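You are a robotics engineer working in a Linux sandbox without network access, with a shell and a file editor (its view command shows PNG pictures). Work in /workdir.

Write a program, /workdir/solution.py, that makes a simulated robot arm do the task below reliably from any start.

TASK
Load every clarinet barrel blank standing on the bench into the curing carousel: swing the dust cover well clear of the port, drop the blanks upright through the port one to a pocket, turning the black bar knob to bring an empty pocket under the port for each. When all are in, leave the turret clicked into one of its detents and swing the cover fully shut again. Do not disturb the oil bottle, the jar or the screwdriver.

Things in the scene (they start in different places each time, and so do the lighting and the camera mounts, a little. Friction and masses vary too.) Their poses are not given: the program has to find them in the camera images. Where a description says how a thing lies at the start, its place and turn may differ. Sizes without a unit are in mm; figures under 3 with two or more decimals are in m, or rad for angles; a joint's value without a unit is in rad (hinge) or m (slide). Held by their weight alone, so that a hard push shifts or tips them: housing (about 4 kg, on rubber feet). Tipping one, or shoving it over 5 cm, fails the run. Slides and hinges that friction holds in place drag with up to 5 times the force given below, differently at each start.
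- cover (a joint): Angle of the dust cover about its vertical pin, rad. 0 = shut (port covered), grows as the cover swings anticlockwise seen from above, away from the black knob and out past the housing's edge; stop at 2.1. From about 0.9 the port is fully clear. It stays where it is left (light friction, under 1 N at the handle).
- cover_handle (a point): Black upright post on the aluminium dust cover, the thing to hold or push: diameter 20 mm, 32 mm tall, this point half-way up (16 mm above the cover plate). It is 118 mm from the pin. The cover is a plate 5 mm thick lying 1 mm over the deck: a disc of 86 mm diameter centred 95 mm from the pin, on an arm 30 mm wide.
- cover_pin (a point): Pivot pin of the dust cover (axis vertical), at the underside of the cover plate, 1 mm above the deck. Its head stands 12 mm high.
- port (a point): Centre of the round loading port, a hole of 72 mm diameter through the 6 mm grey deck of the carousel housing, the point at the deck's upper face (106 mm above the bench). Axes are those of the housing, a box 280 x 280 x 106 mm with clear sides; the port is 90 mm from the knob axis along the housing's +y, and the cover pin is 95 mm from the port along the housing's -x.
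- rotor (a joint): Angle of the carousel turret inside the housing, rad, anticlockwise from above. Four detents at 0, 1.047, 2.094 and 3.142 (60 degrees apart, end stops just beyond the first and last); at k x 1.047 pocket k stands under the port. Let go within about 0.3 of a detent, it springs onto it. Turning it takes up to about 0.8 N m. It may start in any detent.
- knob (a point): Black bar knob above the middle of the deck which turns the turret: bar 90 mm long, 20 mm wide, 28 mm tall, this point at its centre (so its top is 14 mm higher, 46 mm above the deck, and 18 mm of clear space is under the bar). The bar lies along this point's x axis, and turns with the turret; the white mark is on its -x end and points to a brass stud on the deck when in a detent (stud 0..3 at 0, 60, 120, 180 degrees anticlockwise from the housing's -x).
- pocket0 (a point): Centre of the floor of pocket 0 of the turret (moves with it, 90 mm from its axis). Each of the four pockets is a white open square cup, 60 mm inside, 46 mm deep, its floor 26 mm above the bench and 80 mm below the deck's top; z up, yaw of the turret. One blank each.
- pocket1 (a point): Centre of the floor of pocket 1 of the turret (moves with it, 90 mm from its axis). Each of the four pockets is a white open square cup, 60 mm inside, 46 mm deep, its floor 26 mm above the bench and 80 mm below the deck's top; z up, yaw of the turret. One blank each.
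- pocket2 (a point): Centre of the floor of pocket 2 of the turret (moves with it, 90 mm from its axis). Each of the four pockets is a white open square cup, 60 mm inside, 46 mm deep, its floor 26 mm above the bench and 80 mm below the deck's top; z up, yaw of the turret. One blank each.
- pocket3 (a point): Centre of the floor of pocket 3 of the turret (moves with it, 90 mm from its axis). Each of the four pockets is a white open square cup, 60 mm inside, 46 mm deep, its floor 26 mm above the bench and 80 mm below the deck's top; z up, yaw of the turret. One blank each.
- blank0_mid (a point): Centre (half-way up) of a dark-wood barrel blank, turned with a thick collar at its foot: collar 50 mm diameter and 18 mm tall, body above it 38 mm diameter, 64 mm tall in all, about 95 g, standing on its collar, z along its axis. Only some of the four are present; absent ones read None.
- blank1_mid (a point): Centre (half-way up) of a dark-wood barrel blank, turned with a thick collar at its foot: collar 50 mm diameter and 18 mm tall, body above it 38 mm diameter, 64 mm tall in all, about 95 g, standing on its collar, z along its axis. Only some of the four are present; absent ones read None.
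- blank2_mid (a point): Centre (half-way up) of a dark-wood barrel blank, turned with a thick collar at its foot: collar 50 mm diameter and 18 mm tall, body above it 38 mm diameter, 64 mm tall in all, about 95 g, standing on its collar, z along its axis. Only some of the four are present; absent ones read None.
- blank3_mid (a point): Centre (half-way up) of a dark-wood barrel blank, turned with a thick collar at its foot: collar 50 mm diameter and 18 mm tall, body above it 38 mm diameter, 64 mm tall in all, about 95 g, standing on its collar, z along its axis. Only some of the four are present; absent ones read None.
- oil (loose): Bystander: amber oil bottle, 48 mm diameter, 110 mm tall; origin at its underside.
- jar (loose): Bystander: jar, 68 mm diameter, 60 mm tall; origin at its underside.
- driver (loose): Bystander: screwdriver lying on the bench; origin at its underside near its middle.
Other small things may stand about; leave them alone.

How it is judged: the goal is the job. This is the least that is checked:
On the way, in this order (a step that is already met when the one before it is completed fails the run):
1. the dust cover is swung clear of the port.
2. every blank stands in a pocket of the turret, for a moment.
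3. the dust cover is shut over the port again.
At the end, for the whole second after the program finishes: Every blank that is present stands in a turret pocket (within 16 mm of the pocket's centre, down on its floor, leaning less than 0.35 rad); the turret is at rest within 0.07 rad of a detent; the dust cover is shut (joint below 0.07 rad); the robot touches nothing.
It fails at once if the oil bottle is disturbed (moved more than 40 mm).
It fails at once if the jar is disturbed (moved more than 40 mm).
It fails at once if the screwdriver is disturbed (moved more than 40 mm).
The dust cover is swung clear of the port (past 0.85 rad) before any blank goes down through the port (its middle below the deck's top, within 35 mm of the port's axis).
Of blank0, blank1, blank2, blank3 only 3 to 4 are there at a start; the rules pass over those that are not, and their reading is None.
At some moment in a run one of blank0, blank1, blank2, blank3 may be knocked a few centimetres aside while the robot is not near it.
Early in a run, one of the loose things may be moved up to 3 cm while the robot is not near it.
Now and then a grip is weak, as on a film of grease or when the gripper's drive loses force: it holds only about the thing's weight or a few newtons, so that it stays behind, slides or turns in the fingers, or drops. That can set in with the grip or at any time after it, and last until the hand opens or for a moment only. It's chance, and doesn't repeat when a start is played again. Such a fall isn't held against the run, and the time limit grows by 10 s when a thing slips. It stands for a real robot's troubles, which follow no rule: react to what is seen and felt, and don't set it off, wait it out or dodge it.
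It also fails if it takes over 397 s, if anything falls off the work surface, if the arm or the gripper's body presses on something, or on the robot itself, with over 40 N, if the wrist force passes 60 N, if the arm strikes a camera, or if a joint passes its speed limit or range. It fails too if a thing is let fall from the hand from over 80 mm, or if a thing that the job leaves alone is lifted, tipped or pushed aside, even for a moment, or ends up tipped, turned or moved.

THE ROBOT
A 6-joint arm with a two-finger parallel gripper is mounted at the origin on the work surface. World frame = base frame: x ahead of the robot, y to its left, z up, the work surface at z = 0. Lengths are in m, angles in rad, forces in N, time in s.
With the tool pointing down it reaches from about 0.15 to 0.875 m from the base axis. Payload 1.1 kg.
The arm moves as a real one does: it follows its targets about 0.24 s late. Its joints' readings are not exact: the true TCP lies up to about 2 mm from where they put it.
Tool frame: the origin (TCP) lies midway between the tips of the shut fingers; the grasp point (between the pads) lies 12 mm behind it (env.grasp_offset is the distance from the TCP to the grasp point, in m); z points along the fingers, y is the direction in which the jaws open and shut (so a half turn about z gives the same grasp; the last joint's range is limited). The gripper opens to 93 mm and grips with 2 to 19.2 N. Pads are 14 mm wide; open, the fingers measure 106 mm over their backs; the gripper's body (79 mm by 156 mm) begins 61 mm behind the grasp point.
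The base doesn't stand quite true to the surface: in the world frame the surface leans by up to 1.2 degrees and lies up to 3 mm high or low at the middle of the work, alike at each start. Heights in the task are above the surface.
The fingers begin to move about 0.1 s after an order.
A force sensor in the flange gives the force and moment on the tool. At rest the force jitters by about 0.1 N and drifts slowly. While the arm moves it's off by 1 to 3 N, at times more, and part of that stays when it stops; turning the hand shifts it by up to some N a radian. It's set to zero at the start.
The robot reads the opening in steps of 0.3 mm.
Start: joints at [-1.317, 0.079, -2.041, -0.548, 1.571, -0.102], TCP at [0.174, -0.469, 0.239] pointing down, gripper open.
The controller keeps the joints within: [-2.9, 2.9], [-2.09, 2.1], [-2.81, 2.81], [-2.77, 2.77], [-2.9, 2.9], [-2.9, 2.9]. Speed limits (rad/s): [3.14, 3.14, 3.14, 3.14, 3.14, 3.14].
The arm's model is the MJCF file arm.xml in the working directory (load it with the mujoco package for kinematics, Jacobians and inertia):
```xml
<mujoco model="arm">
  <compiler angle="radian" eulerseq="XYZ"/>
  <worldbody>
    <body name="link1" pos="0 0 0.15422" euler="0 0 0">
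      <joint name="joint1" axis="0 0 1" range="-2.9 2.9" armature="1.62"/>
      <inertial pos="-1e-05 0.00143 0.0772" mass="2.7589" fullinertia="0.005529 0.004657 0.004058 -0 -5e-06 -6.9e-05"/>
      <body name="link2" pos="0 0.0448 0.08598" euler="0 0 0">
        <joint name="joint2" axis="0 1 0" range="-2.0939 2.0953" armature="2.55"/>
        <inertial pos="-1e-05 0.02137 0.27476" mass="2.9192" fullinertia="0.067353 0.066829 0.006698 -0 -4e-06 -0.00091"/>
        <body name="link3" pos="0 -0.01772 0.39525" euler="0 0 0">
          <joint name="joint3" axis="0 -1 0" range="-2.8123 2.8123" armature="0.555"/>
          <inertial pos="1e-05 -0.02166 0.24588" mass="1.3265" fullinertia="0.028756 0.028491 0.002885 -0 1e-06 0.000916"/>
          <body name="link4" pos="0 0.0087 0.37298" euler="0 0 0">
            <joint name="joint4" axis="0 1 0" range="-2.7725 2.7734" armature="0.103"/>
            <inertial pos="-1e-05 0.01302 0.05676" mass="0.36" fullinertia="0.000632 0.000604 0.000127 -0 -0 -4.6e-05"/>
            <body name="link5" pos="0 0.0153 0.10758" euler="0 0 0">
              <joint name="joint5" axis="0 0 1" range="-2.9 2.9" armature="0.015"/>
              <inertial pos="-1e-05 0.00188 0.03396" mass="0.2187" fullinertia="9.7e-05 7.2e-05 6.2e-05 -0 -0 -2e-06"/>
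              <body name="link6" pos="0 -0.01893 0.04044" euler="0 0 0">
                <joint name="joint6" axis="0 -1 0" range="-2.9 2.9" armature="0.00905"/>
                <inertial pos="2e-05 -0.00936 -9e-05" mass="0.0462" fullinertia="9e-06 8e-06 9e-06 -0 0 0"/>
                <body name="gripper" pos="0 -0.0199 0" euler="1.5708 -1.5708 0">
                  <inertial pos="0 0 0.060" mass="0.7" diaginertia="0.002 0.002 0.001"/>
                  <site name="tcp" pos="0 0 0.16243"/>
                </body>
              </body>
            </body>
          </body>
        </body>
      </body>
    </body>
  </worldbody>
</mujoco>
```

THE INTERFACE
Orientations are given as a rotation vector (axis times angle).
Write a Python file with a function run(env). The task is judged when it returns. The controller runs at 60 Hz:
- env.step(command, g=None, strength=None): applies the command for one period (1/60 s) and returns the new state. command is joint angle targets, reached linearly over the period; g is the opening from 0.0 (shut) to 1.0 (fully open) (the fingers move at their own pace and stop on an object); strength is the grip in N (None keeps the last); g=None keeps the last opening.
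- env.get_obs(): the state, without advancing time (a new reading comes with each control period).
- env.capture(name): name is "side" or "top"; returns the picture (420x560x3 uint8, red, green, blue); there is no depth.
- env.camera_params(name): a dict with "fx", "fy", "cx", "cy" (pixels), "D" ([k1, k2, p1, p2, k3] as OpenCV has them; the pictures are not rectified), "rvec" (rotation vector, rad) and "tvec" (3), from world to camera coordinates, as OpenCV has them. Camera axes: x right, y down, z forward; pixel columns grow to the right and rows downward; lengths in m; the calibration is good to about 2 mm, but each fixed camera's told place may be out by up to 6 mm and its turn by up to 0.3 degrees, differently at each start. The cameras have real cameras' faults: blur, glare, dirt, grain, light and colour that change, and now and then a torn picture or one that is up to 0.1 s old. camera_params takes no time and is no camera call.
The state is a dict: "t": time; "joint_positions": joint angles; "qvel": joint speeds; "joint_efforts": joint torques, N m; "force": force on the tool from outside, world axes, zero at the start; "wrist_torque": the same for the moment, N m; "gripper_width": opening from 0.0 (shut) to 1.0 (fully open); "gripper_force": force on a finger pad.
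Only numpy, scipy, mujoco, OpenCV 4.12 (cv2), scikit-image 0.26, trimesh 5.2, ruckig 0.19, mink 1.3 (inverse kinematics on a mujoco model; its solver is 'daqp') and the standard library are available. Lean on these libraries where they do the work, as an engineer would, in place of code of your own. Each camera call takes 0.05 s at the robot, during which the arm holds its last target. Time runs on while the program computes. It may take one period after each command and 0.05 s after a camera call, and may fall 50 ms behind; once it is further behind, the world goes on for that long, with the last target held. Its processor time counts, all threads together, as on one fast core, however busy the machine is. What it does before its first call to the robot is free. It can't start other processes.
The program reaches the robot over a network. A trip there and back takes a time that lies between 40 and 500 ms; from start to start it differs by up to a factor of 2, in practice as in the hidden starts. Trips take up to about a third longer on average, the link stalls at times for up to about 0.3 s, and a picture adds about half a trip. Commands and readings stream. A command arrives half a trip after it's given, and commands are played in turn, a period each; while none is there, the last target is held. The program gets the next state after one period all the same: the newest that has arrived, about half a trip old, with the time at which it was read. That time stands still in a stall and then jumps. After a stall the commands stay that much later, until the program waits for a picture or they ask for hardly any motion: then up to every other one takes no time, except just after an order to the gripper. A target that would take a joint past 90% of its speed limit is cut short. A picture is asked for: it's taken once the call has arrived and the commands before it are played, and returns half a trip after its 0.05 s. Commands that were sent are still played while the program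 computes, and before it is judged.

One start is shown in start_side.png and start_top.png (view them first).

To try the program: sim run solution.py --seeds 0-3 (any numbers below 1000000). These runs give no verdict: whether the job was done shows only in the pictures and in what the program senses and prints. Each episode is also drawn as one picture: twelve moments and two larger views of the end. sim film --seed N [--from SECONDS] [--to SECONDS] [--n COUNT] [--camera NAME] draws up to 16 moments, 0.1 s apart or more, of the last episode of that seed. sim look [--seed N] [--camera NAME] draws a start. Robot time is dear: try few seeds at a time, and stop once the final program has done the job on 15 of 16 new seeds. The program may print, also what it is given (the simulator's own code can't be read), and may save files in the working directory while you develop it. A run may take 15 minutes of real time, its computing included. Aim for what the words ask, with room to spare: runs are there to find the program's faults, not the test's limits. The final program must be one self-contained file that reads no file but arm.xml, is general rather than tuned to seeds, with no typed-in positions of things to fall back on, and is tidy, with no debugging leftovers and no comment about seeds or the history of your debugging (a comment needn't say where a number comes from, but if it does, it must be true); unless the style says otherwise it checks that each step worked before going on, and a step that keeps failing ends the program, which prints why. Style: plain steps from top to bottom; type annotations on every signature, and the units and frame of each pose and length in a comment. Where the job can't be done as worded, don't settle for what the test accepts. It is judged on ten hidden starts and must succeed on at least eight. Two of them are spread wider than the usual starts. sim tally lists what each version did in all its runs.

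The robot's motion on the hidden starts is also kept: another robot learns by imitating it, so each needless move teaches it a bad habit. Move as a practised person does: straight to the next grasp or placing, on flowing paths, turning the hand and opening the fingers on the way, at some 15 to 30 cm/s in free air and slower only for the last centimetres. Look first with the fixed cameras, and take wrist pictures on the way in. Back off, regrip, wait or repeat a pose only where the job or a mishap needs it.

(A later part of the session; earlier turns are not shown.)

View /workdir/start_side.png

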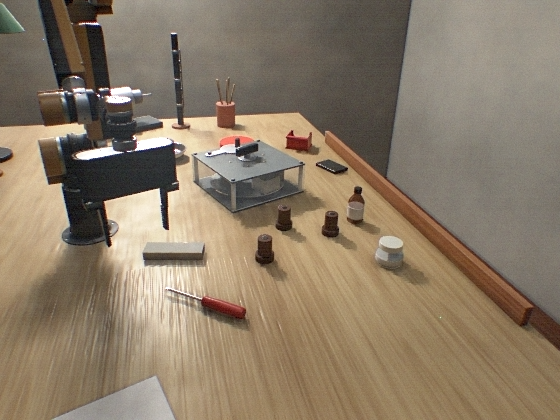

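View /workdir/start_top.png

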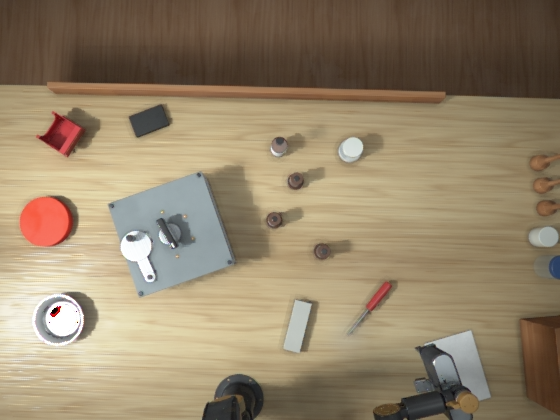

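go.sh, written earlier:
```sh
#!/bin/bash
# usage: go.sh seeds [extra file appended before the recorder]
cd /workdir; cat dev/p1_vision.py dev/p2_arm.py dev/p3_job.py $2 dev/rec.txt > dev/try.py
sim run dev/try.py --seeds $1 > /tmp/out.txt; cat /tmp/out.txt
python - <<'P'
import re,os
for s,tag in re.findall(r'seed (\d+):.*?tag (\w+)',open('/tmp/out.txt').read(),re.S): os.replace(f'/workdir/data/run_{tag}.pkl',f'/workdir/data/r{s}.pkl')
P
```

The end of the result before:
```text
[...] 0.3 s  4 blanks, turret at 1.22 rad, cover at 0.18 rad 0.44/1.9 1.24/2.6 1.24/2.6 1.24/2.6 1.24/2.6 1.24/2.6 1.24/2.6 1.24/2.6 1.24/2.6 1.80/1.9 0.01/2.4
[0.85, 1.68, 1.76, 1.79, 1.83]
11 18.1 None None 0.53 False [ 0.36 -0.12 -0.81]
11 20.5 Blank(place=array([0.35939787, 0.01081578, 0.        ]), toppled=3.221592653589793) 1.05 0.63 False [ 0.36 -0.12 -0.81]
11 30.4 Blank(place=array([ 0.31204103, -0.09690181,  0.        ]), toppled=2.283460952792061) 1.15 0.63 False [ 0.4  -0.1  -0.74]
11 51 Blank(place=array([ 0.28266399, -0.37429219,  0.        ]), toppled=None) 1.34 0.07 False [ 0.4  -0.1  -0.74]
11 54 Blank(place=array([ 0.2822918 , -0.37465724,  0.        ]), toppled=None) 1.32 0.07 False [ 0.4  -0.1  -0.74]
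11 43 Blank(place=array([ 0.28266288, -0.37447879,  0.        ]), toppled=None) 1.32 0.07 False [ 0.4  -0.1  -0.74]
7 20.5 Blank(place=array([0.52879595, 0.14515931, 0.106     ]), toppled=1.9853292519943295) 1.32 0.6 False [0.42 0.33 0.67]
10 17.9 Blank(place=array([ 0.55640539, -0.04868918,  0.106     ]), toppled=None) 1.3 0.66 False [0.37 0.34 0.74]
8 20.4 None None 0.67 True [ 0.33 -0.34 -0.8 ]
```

```bash
cd /workdir && cat solution.py | sed -n 1,600p
```

```bash
cd /workdir && cat solution.py | sed -n 600,1250p; cat dev/go.sh dev/rec.txt dev/drop.txt
```

```text
"""Load the clarinet barrel blanks into the curing carousel.

Units are m, rad, s and N. Frames:
  world    the robot's base frame.
  bench    the world frame, leaned and lowered so that the work surface is z = 0.
  housing  origin on the bench under the knob's axis, z up, +y towards the port.
  tool     origin at the TCP, z along the fingers, y along the jaws' travel.
A placement is (x, y, yaw) of a thing in the bench frame. A waypoint is (x, y, z, yaw, tilt,
opening) of the TCP in the bench frame: yaw is the heading of the tool's y axis, tilt the turn
about that axis away from pointing down, opening the gap between the pads. "Seen" positions are
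bench positions according to the top camera's told mounting; HandEye turns them into the
positions at which the arm finds them.
"""
import copy
import itertools
from collections.abc import Callable
from dataclasses import dataclass
from functools import partial
from operator import itemgetter
from typing import Any

import cv2
import mink
import mujoco
import numpy as np
from scipy.interpolate import BSpline
from scipy.ndimage import gaussian_filter1d
from scipy.spatial.transform import Rotation

Array = np.ndarray
X, Y, Z, YAW, TILT, OPENING = range(6)  # columns of a waypoint

# The bench frame in the world frame (rad, m), measured by touching the surface.
BENCH_AXES = Rotation.from_rotvec([0.0007, -0.018, 0.0]).as_matrix()
BENCH_ORIGIN = np.array([0.0, 0.0, -0.0118])

# The carousel (m, housing frame; angles in rad).
DECK_HALF, DECK_TOP, SCREW_SPACING = 0.140, 0.106, 0.260
PORT, PIN = np.array([0.0, 0.090]), np.array([-0.095, 0.090])
POCKET_FLOOR, POCKET_RIM = 0.026, 0.072
DISC_ARM, DISC_RADIUS, COVER_TOP, PIN_TOP = 0.095, 0.043, 0.112, 0.119
HANDLE_ARM, HANDLE_RADIUS, HANDLE_TOP = 0.118, 0.010, 0.144
BAR_HALF_LENGTH, BAR_HALF_WIDTH, BAR_BOTTOM, BAR_TOP = 0.045, 0.010, 0.124, 0.152
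DETENTS = np.arange(4) * np.pi / 3

# Turned things as stacked sections: (lower z, its radius, upper z, its radius), m from the foot.
BLANK_HEIGHT, BODY_RADIUS, COLLAR_RADIUS, COLLAR_HEIGHT = 0.064, 0.019, 0.025, 0.018
BLANK_SECTIONS = ((0.0, COLLAR_RADIUS, COLLAR_HEIGHT, COLLAR_RADIUS),
                  (COLLAR_HEIGHT, BODY_RADIUS, BLANK_HEIGHT, BODY_RADIUS))
BOTTLE_SECTIONS = ((0.0, 0.024, 0.070, 0.024), (0.070, 0.024, 0.092, 0.010),
                   (0.092, 0.011, 0.110, 0.011))
JAR_SECTIONS = ((0.0, 0.034, 0.040, 0.034), (0.040, 0.030, 0.060, 0.030))
GRIP_HEIGHT = 0.042  # m along a blank's axis from its foot to where it is held
LYING_SLOPE = 0.13  # rad by which a toppled blank's axis falls from its collar to its top

# The hand (m, tool frame). The lid is the light plate on the back of the gripper's body.
FULL_OPENING, PAD_HALF_WIDTH = 0.093, 0.007
LID_HEIGHT, LID_RADIUS, LID_HALF_SPAN = 0.160, 0.019, 0.0557

PERIOD = 1 / 60  # s
SETTLE = 0.25  # s by which the arm lags its targets
CRUISE, NEAR, CREEP = 0.30, 0.09, 0.03  # m/s: in free air, close to things, into a touch
ACCELERATION = 0.9  # m/s^2
TURN_LENGTH = 0.16  # m of path that one rad of the hand's turn counts as

COVER_OPEN, COVER_SHUT = 1.25, -0.01  # rad; the second presses lightly on the stop
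ON_DETENT = 0.045  # rad within which the turret counts as standing in a detent
ATTEMPTS = 4


class Failure(Exception):
    """A step that cannot be completed."""


# ---------------------------------------------------------------------------------- geometry

def heading(angle: Array | float) -> Array:
    """Unit vector (x, y) at an angle (rad) from the x axis."""
    return np.array([np.cos(angle), np.sin(angle)])


def bearing(vector: Array) -> float:
    """Angle (rad) of a vector's (x, y) from the x axis."""
    return float(np.arctan2(vector[Y], vector[X]))


def unwrapped(angle: float, near: float) -> float:
    """The same direction as an angle, within half a turn of another (rad)."""
    return near + (angle - near + np.pi) % (2 * np.pi) - np.pi


def ring(centre: Array | tuple[float, ...], radius: float, count: int) -> Array:
    """Points (m) on a level circle round a centre (x, y, z), in the centre's frame."""
    angles = np.arange(count) * 2 * np.pi / count
    return centre + radius * np.c_[np.cos(angles), np.sin(angles), np.zeros(count)]


def lattice(*axes: Array | tuple[float, ...]) -> Array:
    """Every combination of the values along the axes, one to a row."""
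    return np.stack(np.meshgrid(*axes, indexing="ij"), -1).reshape(-1, len(axes)).astype(float)


def placed(points: Array, placements: Array) -> Array:
    """Points (n x 3, m, own frame) at each of k placements: k x n x 3, in the outer frame."""
    x, y, yaw = np.atleast_2d(placements).T[:, :, None]
    cos, sin = np.cos(yaw), np.sin(yaw)
    return np.stack([x + cos * points[:, X] - sin * points[:, Y],
                     y + sin * points[:, X] + cos * points[:, Y],
                     np.zeros_like(x) + points[:, Z]], -1)


def on_housing(housing: Array, point: Array) -> Array:
    """Bench (x, y) of a point (x, y) of the housing frame, m."""
    return placed(np.r_[point, 0][None], housing)[0, 0, :2]


def beyond_deck(housing: Array, points: Array) -> Array:
    """How far (m) bench points lie outside the housing's walls; negative over the deck."""
    axes = np.c_[heading(housing[2]), heading(housing[2] + np.pi / 2)]
    return np.abs((points[..., :2] - housing[:2]) @ axes).max(-1) - DECK_HALF


def turned(sections: tuple[tuple[float, ...], ...]) -> Array:
    """A solid (section x point x 3, m) for a turned thing with its foot at the origin."""
    return np.array([np.vstack([ring((0, 0, low), below, 24), ring((0, 0, high), above, 24)])
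                     for low, below, high, above in sections])


BLANK, BOTTLE, JAR = turned(BLANK_SECTIONS), turned(BOTTLE_SECTIONS), turned(JAR_SECTIONS)


@dataclass(eq=False)
class Blank:
    """A blank that is not in a pocket yet."""

    place: Array  # seen (x, y, z), m, bench frame: the point of bench or deck under its grip
    toppled: float | None = None  # if it lies: the heading from its collar to its top, rad

    def solid(self) -> Array:
        """Its sections' points in the bench frame, m."""
        if self.toppled is None:
            return BLANK + self.place
        turn = Rotation.from_euler("ZY", [self.toppled, np.pi / 2 + LYING_SLOPE]).as_matrix()
        points = (BLANK - [0, 0, GRIP_HEIGHT]) @ turn.T
        return points + self.place - [0, 0, points[..., Z].min()]


# ---------------------------------------------------------------------------------- pictures

def agreement(steps: Array, softness: float) -> Array:
    """Mean over the last axis of brightness steps, each counting at most 1 however strong."""
    return (steps / np.hypot(steps, softness)).mean(-1)


class Picture:
    """A picture in log brightness, with its camera's told place in the bench frame."""

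    def __init__(self, env: Any, name: str) -> None:
        self.colour = cv2.GaussianBlur(np.log(env.capture(name) + np.float32(12)), (0, 0), 0.6)
        self.grey = cv2.transform(self.colour, np.full((1, 3), 1 / 3))
        self.redness = cv2.transform(self.colour, np.array([[1.0, -1.0, 0.0]]))
        # Mixes in which even a glinting blank is darker than the yellow bench, or the grey deck.
        self.on_bench = cv2.transform(self.colour, np.array([[0.15, 1.25, -0.6]]))
        self.on_deck = cv2.transform(self.colour, np.array([[-0.8, 1.2, 0.6]]))
        camera = env.camera_params(name)
        to_camera = Rotation.from_rotvec(camera["rvec"]).as_matrix()
        self.axes = to_camera @ BENCH_AXES
        self.eye = -self.axes.T @ (to_camera @ BENCH_ORIGIN + camera["tvec"])  # m, bench frame
        self.focal = np.array([camera["fx"], camera["fy"]])  # px
        self.centre = np.array([camera["cx"], camera["cy"]])  # px
        self.distortion = np.asarray(camera["D"], float)

    def project(self, points: Array) -> Array:
        """Pixels of bench points (m)."""
        rays = (points - self.eye) @ self.axes.T
        flat = rays[..., :2] / rays[..., 2:]
        square = flat[..., :1] ** 2 + flat[..., 1:] ** 2
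        k1, k2, _, _, k3 = self.distortion
        return flat * (1 + square * (k1 + square * (k2 + square * k3))) * self.focal + self.centre

    def locate(self, pixels: Array, height: float) -> Array:
        """Bench (x, y), m, of pixels (n x 2) that show things at a height (m) over the bench."""
        if len(pixels) == 0:
            return np.zeros((0, 2))
        flat = ((pixels - self.centre) / self.focal)[:, None]
        flat = cv2.undistortPoints(flat, np.eye(3), self.distortion)[:, 0]
        rays = np.c_[flat, np.ones(len(flat))] @ self.axes
        return (self.eye + rays * (height - self.eye[Z]) / rays[:, Z:])[:, :2]

    def sample(self, layer: Array, pixels: Array) -> Array:
        """Values of a layer at k x n pixels."""
        return cv2.remap(layer, pixels.astype(np.float32), None, cv2.INTER_CUBIC,
                         borderMode=cv2.BORDER_REPLICATE)

    def at(self, layer: Array, points: Array) -> Array:
        """Values of a layer at k x n bench points (m)."""
        return self.sample(layer, self.project(points))

    def contrast(self, light: Array, dark: Array, softness: float = 0.2) -> Array:
        """For k rows of n pairs of bench points (m), how well the first are lighter: -1..1."""
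        return agreement(self.at(self.grey, light) - self.at(self.grey, dark), softness)

    def boundary(self, inner: Array, outer: Array, softness: float) -> Array:
        """For k rows of n pairs of bench points (m), how well their colours differ: 0..1."""
        steps = self.at(self.colour, inner) - self.at(self.colour, outer)
        return agreement(np.linalg.norm(steps, axis=-1), softness)

    def layer_for(self, height: float) -> Array:
        """The layer in which to look for a blank that rests at a height (m) over the bench."""
        return self.on_deck if height > 0 else self.on_bench

    def hides(self, links: Array, points: Array, radius: float) -> Array:
        """Which bench points are seen within a radius of bench points of the arm (all m)."""
        shadows = self.locate(self.project(links), points[:, Z].mean())
        return np.linalg.norm(points[:, None, :2] - shadows, axis=-1).min(1) < radius


def climb(score: Callable[[Array], Array], start: Array, step: Array | float) -> tuple[Array, float]:
    """The nearest peak of a score that rates many rows of parameters at once, and its height."""
    pattern = lattice(*[(0, -1, 1)] * len(start)) * step
    best, halvings = start, 0
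    while halvings < 4:
        scores = score(best + pattern)
        if scores.max() > scores[0] + 1e-6:
            best = best + pattern[scores.argmax()]
        else:
            pattern, halvings = pattern / 2, halvings + 1
    return best, float(scores[0])


def peaks(response: Array, spacing: int, threshold: float) -> Array:
    """Pixels (n x 2) of a response's local maxima over a threshold, the highest first."""
    highest = cv2.dilate(response, np.ones((spacing, spacing)))
    rows, columns = np.nonzero((response == highest) & (response > threshold))
    return np.c_[columns, rows][np.argsort(-response[rows, columns])].astype(float)


def distinct(rated: list[tuple[float, Array]], spacing: float) -> list[tuple[float, Array]]:
    """Scored bench points, the best first, without those within a spacing (m) of a better one."""
    kept: list[tuple[float, Array]] = []
    for score, point in sorted(rated, key=itemgetter(0), reverse=True):
        if all(np.linalg.norm(point - other) > spacing for _, other in kept):
            kept.append((score, point))
    return kept


def outline(picture: Picture, solid: Array) -> tuple[Array, Array]:
    """Pixels along the silhouette of convex sections (m, bench frame), and the outward normals."""
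    hulls = [cv2.convexHull(picture.project(part).astype(np.float32))[:, 0] for part in solid]
    rows = []
    for hull in hulls:
        loop = np.vstack([hull, hull[:1]])
        lengths = np.r_[0, np.cumsum(np.linalg.norm(np.diff(loop, axis=0), axis=1))]
        stations = np.arange(0, lengths[-1], 1.2)
        edge = np.column_stack([np.interp(stations, lengths, axis) for axis in loop.T])
        along = np.roll(edge, -1, 0) - np.roll(edge, 1, 0)
        normals = along[:, ::-1] * [1, -1] / np.linalg.norm(along, axis=1, keepdims=True)
        free = [all(cv2.pointPolygonTest(other, tuple(pixel), False) < 0
                    for other in hulls if other is not hull) for pixel in edge + 0.5 * normals]
        rows.append(np.c_[edge, normals][free])
    return np.vstack(rows)[:, :2], np.vstack(rows)[:, 2:]


def match(picture: Picture, layer: Array, solid: Array, span: int) -> tuple[float, Array]:
    """Slide a solid's silhouette by about `span` px onto a shape that is dark in a layer.

    Returns how well the outline agrees, up to 1, and the shift (x, y, 0; m, bench frame).
    """
    edge, normals = outline(picture, solid)

    def score(shifts: Array) -> Array:
        pixels = edge + shifts[:, None]
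        return agreement(picture.sample(layer, pixels + normals)
                         - picture.sample(layer, pixels - normals), 0.15)

    shifts = lattice(*[np.arange(-span, span + 1)] * 2)
    shift, quality = climb(score, shifts[score(shifts).argmax()], 0.5)
    middle = solid.mean((0, 1))
    moved = picture.locate(picture.project(middle[None]) + shift, middle[Z])[0]
    return quality, np.r_[moved - middle[:2], 0]


def candidates(top: Picture, layer: Array, solid: Array, threshold: float) -> Array:
    """Seen (x, y), m, within the arm's reach, of dark shapes like a solid at the origin."""
    smooth = cv2.GaussianBlur(layer, (0, 0), 1.0)
    slopes = [cv2.Sobel(smooth, -1, *order, scale=0.25) for order in ((1, 0), (0, 1))]
    steepness = np.sqrt(slopes[0] ** 2 + slopes[1] ** 2 + 0.08 ** 2)
    anchor = np.r_[top.eye[:2], solid[..., Z].mean()]
    edge, normals = outline(top, solid + anchor * [1, 1, 0])
    cells = np.rint(edge - top.project(anchor)).astype(int) + 25
    response = np.zeros_like(smooth)
    for slope, weights in zip(slopes, normals.T):
        kernel = np.zeros((51, 51), np.float32)
        np.add.at(kernel, (cells[:, 1], cells[:, 0]), weights / len(edge))
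        response += cv2.filter2D(slope / steepness, -1, kernel)
    spots = top.locate(peaks(response, 9, threshold), anchor[Z])
    distance = np.linalg.norm(spots, axis=1)
    return spots[(distance > 0.17) & (distance < 0.9) & (spots[:, X] > 0.05)]


# ----------------------------------------------------------------------- finding the carousel

def housing_score(top: Picture, placements: Array) -> Array:
    """How well the deck's edges, its corner screws and the cover's pin fit placements, up to 2."""
    corners = (-SCREW_SPACING / 2, SCREW_SPACING / 2)
    heads = [*lattice(corners, corners, (DECK_TOP + 0.002,)), (*PIN, PIN_TOP)]
    on, around = (placed(np.vstack([ring(head, radius, 8) for head in heads]), placements)
                  for radius in (0.002, 0.008))
< truncated lines 309-325 >
...< 1.0) & (spots[:, X] > 0.1)][:400]
    spans = spots[:, None] - spots[None]
    first, second = np.nonzero(np.abs(np.linalg.norm(spans, axis=-1) - SCREW_SPACING) < 0.005)
    if len(first) == 0:
        return np.zeros(3), 0.0
    sides = spans[first, second]
    guesses = np.c_[(spots[first] + spots[second] + sides[:, ::-1] * [-1, 1]) / 2,
                    np.arctan2(sides[:, Y], sides[:, X])]
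    guesses = guesses[np.argsort(-housing_score(top, guesses))[:6]]
    guesses = np.vstack([guesses + [0, 0, quarter * np.pi / 2] for quarter in range(4)])
    housing, score = fit_housing(top, guesses[housing_score(top, guesses).argmax()])
    return np.r_[housing[:2], unwrapped(housing[2], 0.0)], score


def read_knob(top: Picture, housing: Array) -> tuple[float, float]:
    """The turret's angle (rad), and how well the dark bar and its white mark fit, up to 2."""
    angles = np.arange(-0.3, 3.45, 0.02)
    placements = housing + lattice((0,), (0,), angles)
    along = np.r_[-0.040:-0.019:0.005, 0.020:0.041:0.005]
    bar, beside = (placed(lattice(along, (-half, half), (BAR_TOP - 0.002,)), placements)
                   for half in (BAR_HALF_WIDTH - 0.003, BAR_HALF_WIDTH + 0.004))
    mark, plain = (placed(lattice(end * np.linspace(0.027, 0.039, 4), (0,), (BAR_TOP,)), placements)
                   for end in (-1, 1))
    scores = top.contrast(beside, bar) + top.contrast(mark, plain, 0.5)

    # The silhouette, free to shift, gives the angle more exactly than a bar on the fitted axis.
    box = lattice((-BAR_HALF_LENGTH, BAR_HALF_LENGTH), (-BAR_HALF_WIDTH, BAR_HALF_WIDTH),
                  (BAR_BOTTOM, BAR_TOP))
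    fine = angles[scores.argmax()] + np.linspace(-0.15, 0.15, 13)
    fits = np.array([match(top, top.grey, placed(box, housing + [0, 0, angle]), 1)[0]
                     for angle in fine])
    weights = np.clip(fits - (0.6 * fits.max() + 0.4 * fits.min()), 1e-9, None)
    return float(np.average(fine, weights=weights)), float(scores.max())


def read_cover(top: Picture, housing: Array, expected: float) -> tuple[float, float]:
    """The cover's angle (rad), leaning to an expected one, and how well it fits, up to 3."""
    angles = np.arange(-0.03, 2.15, 0.005)
    placements = np.r_[on_housing(housing, PIN), housing[2]] + lattice((0,), (0,), angles)
    handle, around = (placed(ring((HANDLE_ARM, 0, HANDLE_TOP - 0.008), radius, 12), placements)
                      for radius in (0.005, 0.018))
    disc, past_disc = (placed(ring((DISC_ARM, 0, COVER_TOP), DISC_RADIUS + margin, 36), placements)
                       for margin in (-0.003, 0.003))
    stem, past_stem = (placed(lattice(np.linspace(0.01, 0.05, 6), (-half, half), (COVER_TOP,)),
                              placements) for half in (0.012, 0.018))
    scores = (top.contrast(around, handle) + top.boundary(disc, past_disc, 0.3)
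              + top.boundary(stem, past_stem, 0.3))
    best = np.argmax(scores + 0.4 * (np.abs(angles - expected) < 0.3))
    return float(angles[best]), float(scores[best])


def pocket_is_filled(top: Picture, housing: Array) -> bool:
    """Whether the port shows the red-brown top, with its bore, of a blank seated below it."""
    middle = np.r_[on_housing(housing, PORT), POCKET_FLOOR + BLANK_HEIGHT]
    tops = (middle + lattice(*[np.linspace(-0.007, 0.007, 9)] * 2, (0,)))[:, None]
    bore, face = (top.at(top.redness, tops + ring((0, 0, 0), radius, 12))
                  for radius in (0.003, 0.013))
    deck = np.median(top.at(top.redness, ring((*housing[:2], DECK_TOP), 0.11, 24)[None]))
    return (agreement(face - bore, 0.05) + agreement(face - deck - 0.06, 0.05)).max() > 1.25


# ----------------------------------------------------------------------- finding loose things

def resting_places(top: Picture, housing: Array, solid: Array, threshold: float,
                   height: float) -> list[Array]:
    """Seen places (x, y, z; m) of dark shapes like a solid, at the height of bench or deck."""
    spots = candidates(top, top.layer_for(height), solid + [0, 0, height], threshold)
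    outside = beyond_deck(housing, spots)
    on_deck = (outside < 0) & (np.linalg.norm(spots - on_housing(housing, PORT), axis=1) > 0.03)
    return [np.r_[spot, height] for spot in spots[on_deck if height > 0 else outside > 0.01]]


def fit_standing(top: Picture, guess: Array) -> tuple[float, Array]:
    """Score (outline and bore, up to 1.5) and seen foot (m) of an upright blank near a guess."""
    score, shift = match(top, top.layer_for(guess[Z]), BLANK + guess, 2)
    bore, face = (top.at(top.on_bench, ring(guess + shift + [0, 0, BLANK_HEIGHT], radius, 12)[None])
                  for radius in (0.004, 0.012))
    return score + 0.5 * float(agreement(face - bore, 0.15)[0]), guess + shift


def find_standing(top: Picture, housing: Array, height: float) -> list[tuple[float, Array]]:
    """Scores and seen feet (m) of what looks from above like an upright blank, the best first."""
    places = resting_places(top, housing, BLANK, 0.22, height)[:18]
    return [fit for fit in distinct([fit_standing(top, place) for place in places], 0.04)
            if fit[0] > 0.55]


def fit_toppled(top: Picture, guess: Array, headings: Array, span: int) -> Blank:
    """The toppled blank that fits best within `span` px of a seen place (m), of headings (rad)."""
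    fits = [(*match(top, top.layer_for(guess[Z]), Blank(guess, angle).solid(), span), angle)
            for angle in headings]
    _, shift, angle = max(fits, key=itemgetter(0))
    return Blank(guess + shift, float(angle))


def bottle_score(side: Picture, foot: Array) -> float:
    """How much the side camera sees a bottle at a foot (m, bench frame): outline and pale label."""
    score, shift = match(side, side.grey, BOTTLE + foot, 4)
    facing = np.r_[heading(bearing(side.eye - foot)), 0]
    axis = foot + shift + lattice((0,), (0,), np.linspace(0, 0.025, 5))
    label, neck = axis + 0.024 * facing + [0, 0, 0.025], axis + 0.012 * facing + [0, 0, 0.080]
    return score + 0.3 * float(side.contrast(label[None], neck[None], 0.3)[0])


def find_blanks(top: Picture, side: Picture, housing: Array, threshold: float) -> list[Blank]:
    """The blanks that both cameras see standing on the bench, the surest first."""
    rated = []
    for from_above, foot in find_standing(top, housing, 0.0):
        from_aside = match(side, side.grey, BLANK + foot, 4)[0]
        if from_above + from_aside > threshold and bottle_score(side, foot) < from_aside + 0.2:
            rated.append((from_above + from_aside, foot))
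    return [Blank(foot) for _, foot in distinct(rated, 0.04)]


def find_bystanders(top: Picture, side: Picture, housing: Array,
                    blanks: list[Blank]) -> list[Array]:
    """What looks like the bottle or the jar, as upright cylinders (seen x, y, radius, top; m)."""
    def free(spots: Array) -> list[Array]:
        return [np.r_[spot, 0] for spot in spots if beyond_deck(housing, spot) > 0.02
                and all(np.linalg.norm(spot - blank.place[:2]) > 0.04 for blank in blanks)]

    caps = free(candidates(top, top.grey, BOTTLE[2:], 0.3))[:25]
    found = [np.r_[foot[:2], 0.024, 0.110] for foot in caps if bottle_score(side, foot) > 0.68]
    lack_of_blue = -top.colour[..., 2]
    for foot in free(candidates(top, lack_of_blue, JAR[1:], 0.35))[:4]:
        score, shift = match(top, lack_of_blue, JAR[1:] + foot, 2)
        if score > 0.55:
            found.append(np.r_[(foot + shift)[:2], 0.034, 0.060])
    return found


def painted_out(top: Picture, blanks: list[Blank]) -> Picture:
    """A copy of a top picture that shows bare bench in place of the blanks."""
    bare = copy.copy(top)
    bare.on_bench = top.on_bench.copy()
    for blank in blanks:
        border = top.project(ring(blank.place + [0, 0, BLANK_HEIGHT / 2], 0.04, 24))
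        shade = float(np.median(top.sample(top.on_bench, border[None])))
        cv2.fillConvexPoly(bare.on_bench, border.astype(np.int32), shade)
    return bare


# --------------------------------------------------------------------------------------- arm

def tool_axes(yaw: float, tilt: float) -> Array:
    """The tool's axes as columns in the bench frame, for a waypoint's yaw and tilt (rad)."""
    return Rotation.from_euler("ZXY", [yaw + np.pi / 2, np.pi, tilt]).as_matrix()


def feasible_yaw(spot: Array, yaw: Array | float) -> Array:
    """The nearest yaw (rad) that the last joint allows with the hand over a bench spot (m)."""
    middle = bearing(spot) + 1.5 * np.pi - 0.05
    return np.clip(yaw, middle - 2.75, middle + 2.75)


def line(start: Array, end: Array) -> Array:
    """Waypoints on a straight line, without the start."""
    return np.linspace(start, end, 41)[1:]


def changed(waypoint: Array, column: int, value: float) -> Array:
    """A copy of a waypoint with one entry replaced."""
    result = waypoint.copy()
    result[column] = value
    return result


def timed(path: Array, speeds: Array) -> Array:
    """A waypoint for each period along a path, from rest to rest within its speeds (m/s)."""
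    moves = np.diff(path[:, :OPENING] * [1, 1, 1, TURN_LENGTH, TURN_LENGTH], axis=0)
    lengths = np.linalg.norm(moves, axis=1)
    kept = np.r_[True, lengths > 1e-7]
    if kept.sum() < 3:
        return path[-1:]
    path, speeds, moves, lengths = path[kept], speeds[kept], moves[kept[1:]], lengths[kept[1:]]
    bends = np.linalg.norm(np.diff(moves[:, :3] / lengths[:, None], axis=0), axis=1)
    radii = (lengths[1:] + lengths[:-1]) / (2 * bends + 1e-9)
    speeds = np.minimum(speeds, np.r_[0, np.sqrt(1.5 * ACCELERATION * radii) + 0.02, 0])
    stations = np.r_[0, np.cumsum(lengths)]
    speeds = np.sqrt(speeds ** 2 + 2 * ACCELERATION * np.abs(stations[:, None] - stations)).min(1)
    times = np.r_[0, np.cumsum(2 * lengths / (speeds[1:] + speeds[:-1]))]
    ticks = np.arange(-3 * PERIOD, times[-1] + 4 * PERIOD, PERIOD)
    stream = np.column_stack([np.interp(ticks, times, column) for column in path.T])
    return np.vstack([gaussian_filter1d(stream, 2.5, axis=0, mode="nearest"), path[-1]])


class Arm:
    """Streams waypoints to the robot and keeps its newest state."""

    def __init__(self, env: Any) -> None:
        self.env = env
        self.model = mujoco.MjModel.from_xml_path("arm.xml")
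        self.data = mujoco.MjData(self.model)
        self.task = mink.FrameTask("tcp", "site", position_cost=1.0, orientation_cost=0.3)
        self.limits = [mink.ConfigurationLimit(self.model)]
        self.state = env.get_obs()
        self.configuration = mink.Configuration(self.model, self.state["joint_positions"])
        self.strength = 10.0  # N
        tcp, axes = self.measure()
        yaw = unwrapped(bearing(axes[:, Y]), bearing(tcp) + 1.5 * np.pi)
        self.target = np.r_[tcp, yaw, 0.0, FULL_OPENING]  # the waypoint last sent
        self.last_move = np.zeros(6)  # its change over the last period

    @property
    def opening(self) -> float:
        """The measured gap between the pads, m."""
        return float(self.state["gripper_width"]) * FULL_OPENING

    def measure(self) -> tuple[Array, Array]:
        """The measured TCP (m) and tool axes in the bench frame."""
        self.data.qpos[:] = self.state["joint_positions"]
        mujoco.mj_kinematics(self.model, self.data)
        site = self.data.site("tcp")
        return (site.xpos - BENCH_ORIGIN) @ BENCH_AXES, BENCH_AXES.T @ site.xmat.reshape(3, 3)

    def skeleton(self) -> tuple[Array, Array]:
        """Measured points (m, bench frame) along the wrist, and along the whole arm and hand."""
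        tcp, axes = self.measure()
        shoulder, elbow, joint = ((self.data.body(name).xpos - BENCH_ORIGIN) @ BENCH_AXES
                                  for name in ("link2", "link3", "link4"))
        wrist = np.vstack([np.linspace(joint, tcp - 0.200 * axes[:, Z], 15),
                           np.linspace(tcp - 0.165 * axes[:, Z], tcp - 0.240 * axes[:, Z], 8)])
        hand = lattice((0,), np.linspace(-0.06, 0.06, 5), (-0.08, -0.12, -0.16)) @ axes.T + tcp
        return wrist, np.vstack([np.linspace(shoulder, elbow, 20), np.linspace(elbow, joint, 20),
                                 wrist, hand, tcp])

    def solve(self, configuration: mink.Configuration, waypoint: Array, rounds: int) -> float:
        """Move a configuration towards a waypoint; returns the pose error left (m and rad)."""
        self.task.set_target(mink.SE3.from_rotation_and_translation(
            mink.SO3.from_matrix(BENCH_AXES @ tool_axes(waypoint[YAW], waypoint[TILT])),
            BENCH_AXES @ waypoint[:3] + BENCH_ORIGIN))
        for _ in range(rounds):
            step = mink.solve_ik(configuration, [self.task], 1.0, "daqp", 1e-6, limits=self.limits)
            configuration.integrate_inplace(step, 1.0)
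        return float(np.linalg.norm(self.task.compute_error(configuration)))

    def can_follow(self, waypoints: Array) -> bool:
        """Whether the joints can take the hand through waypoints, from where it is now."""
        trial = mink.Configuration(self.model, self.configuration.q)
        return all(self.solve(trial, waypoint, 4) < 0.002 and np.abs(trial.q[3:]).max() < 2.86
                   for waypoint in waypoints)

    def send(self, waypoint: Array) -> None:
        """Command a waypoint for one period."""
        if self.solve(self.configuration, waypoint, 2) > 0.01:
            raise Failure(f"the arm cannot reach {np.round(waypoint[:3], 3)}")
        self.target, self.last_move = waypoint.copy(), waypoint - self.target
        self.state = self.env.step(self.configuration.q, waypoint[OPENING] / FULL_OPENING,
                                   self.strength)

    def hold(self, seconds: float, opening: float | None = None) -> None:
        """Stay in place, with a new opening (m) if one is given."""
        waypoint = self.target if opening is None else changed(self.target, OPENING, opening)
        for _ in range(max(1, round(seconds / PERIOD))):
            self.send(waypoint)

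    def follow(self, waypoints: Array, speeds: Array | float,
               stop: Callable[[], bool] | None = None) -> bool:
        """Flow along waypoints within their speeds (m/s); False as soon as `stop` is true."""
        speeds = np.broadcast_to(speeds, len(waypoints) + 1) if np.isscalar(speeds) \
            else np.r_[0.0, speeds]
        for waypoint in timed(np.vstack([self.target, waypoints]), speeds):
            self.send(waypoint)
            if stop is not None and stop():
                return False
        return True

    def halt(self) -> None:
        """Break a path off: brake, and take back any descent that the arm has not yet made."""
        move = self.last_move * [1, 1, self.last_move[Z] > 0, 1, 1, 0]
        climb_back = np.clip(self.measure()[0][Z] + 0.003 - self.target[Z], 0, 0.04)
        for share in np.linspace(1, 0, 12)[1:]:
            waypoint = self.target + share * move
            waypoint[Z] += climb_back / 11
            self.send(waypoint)
```

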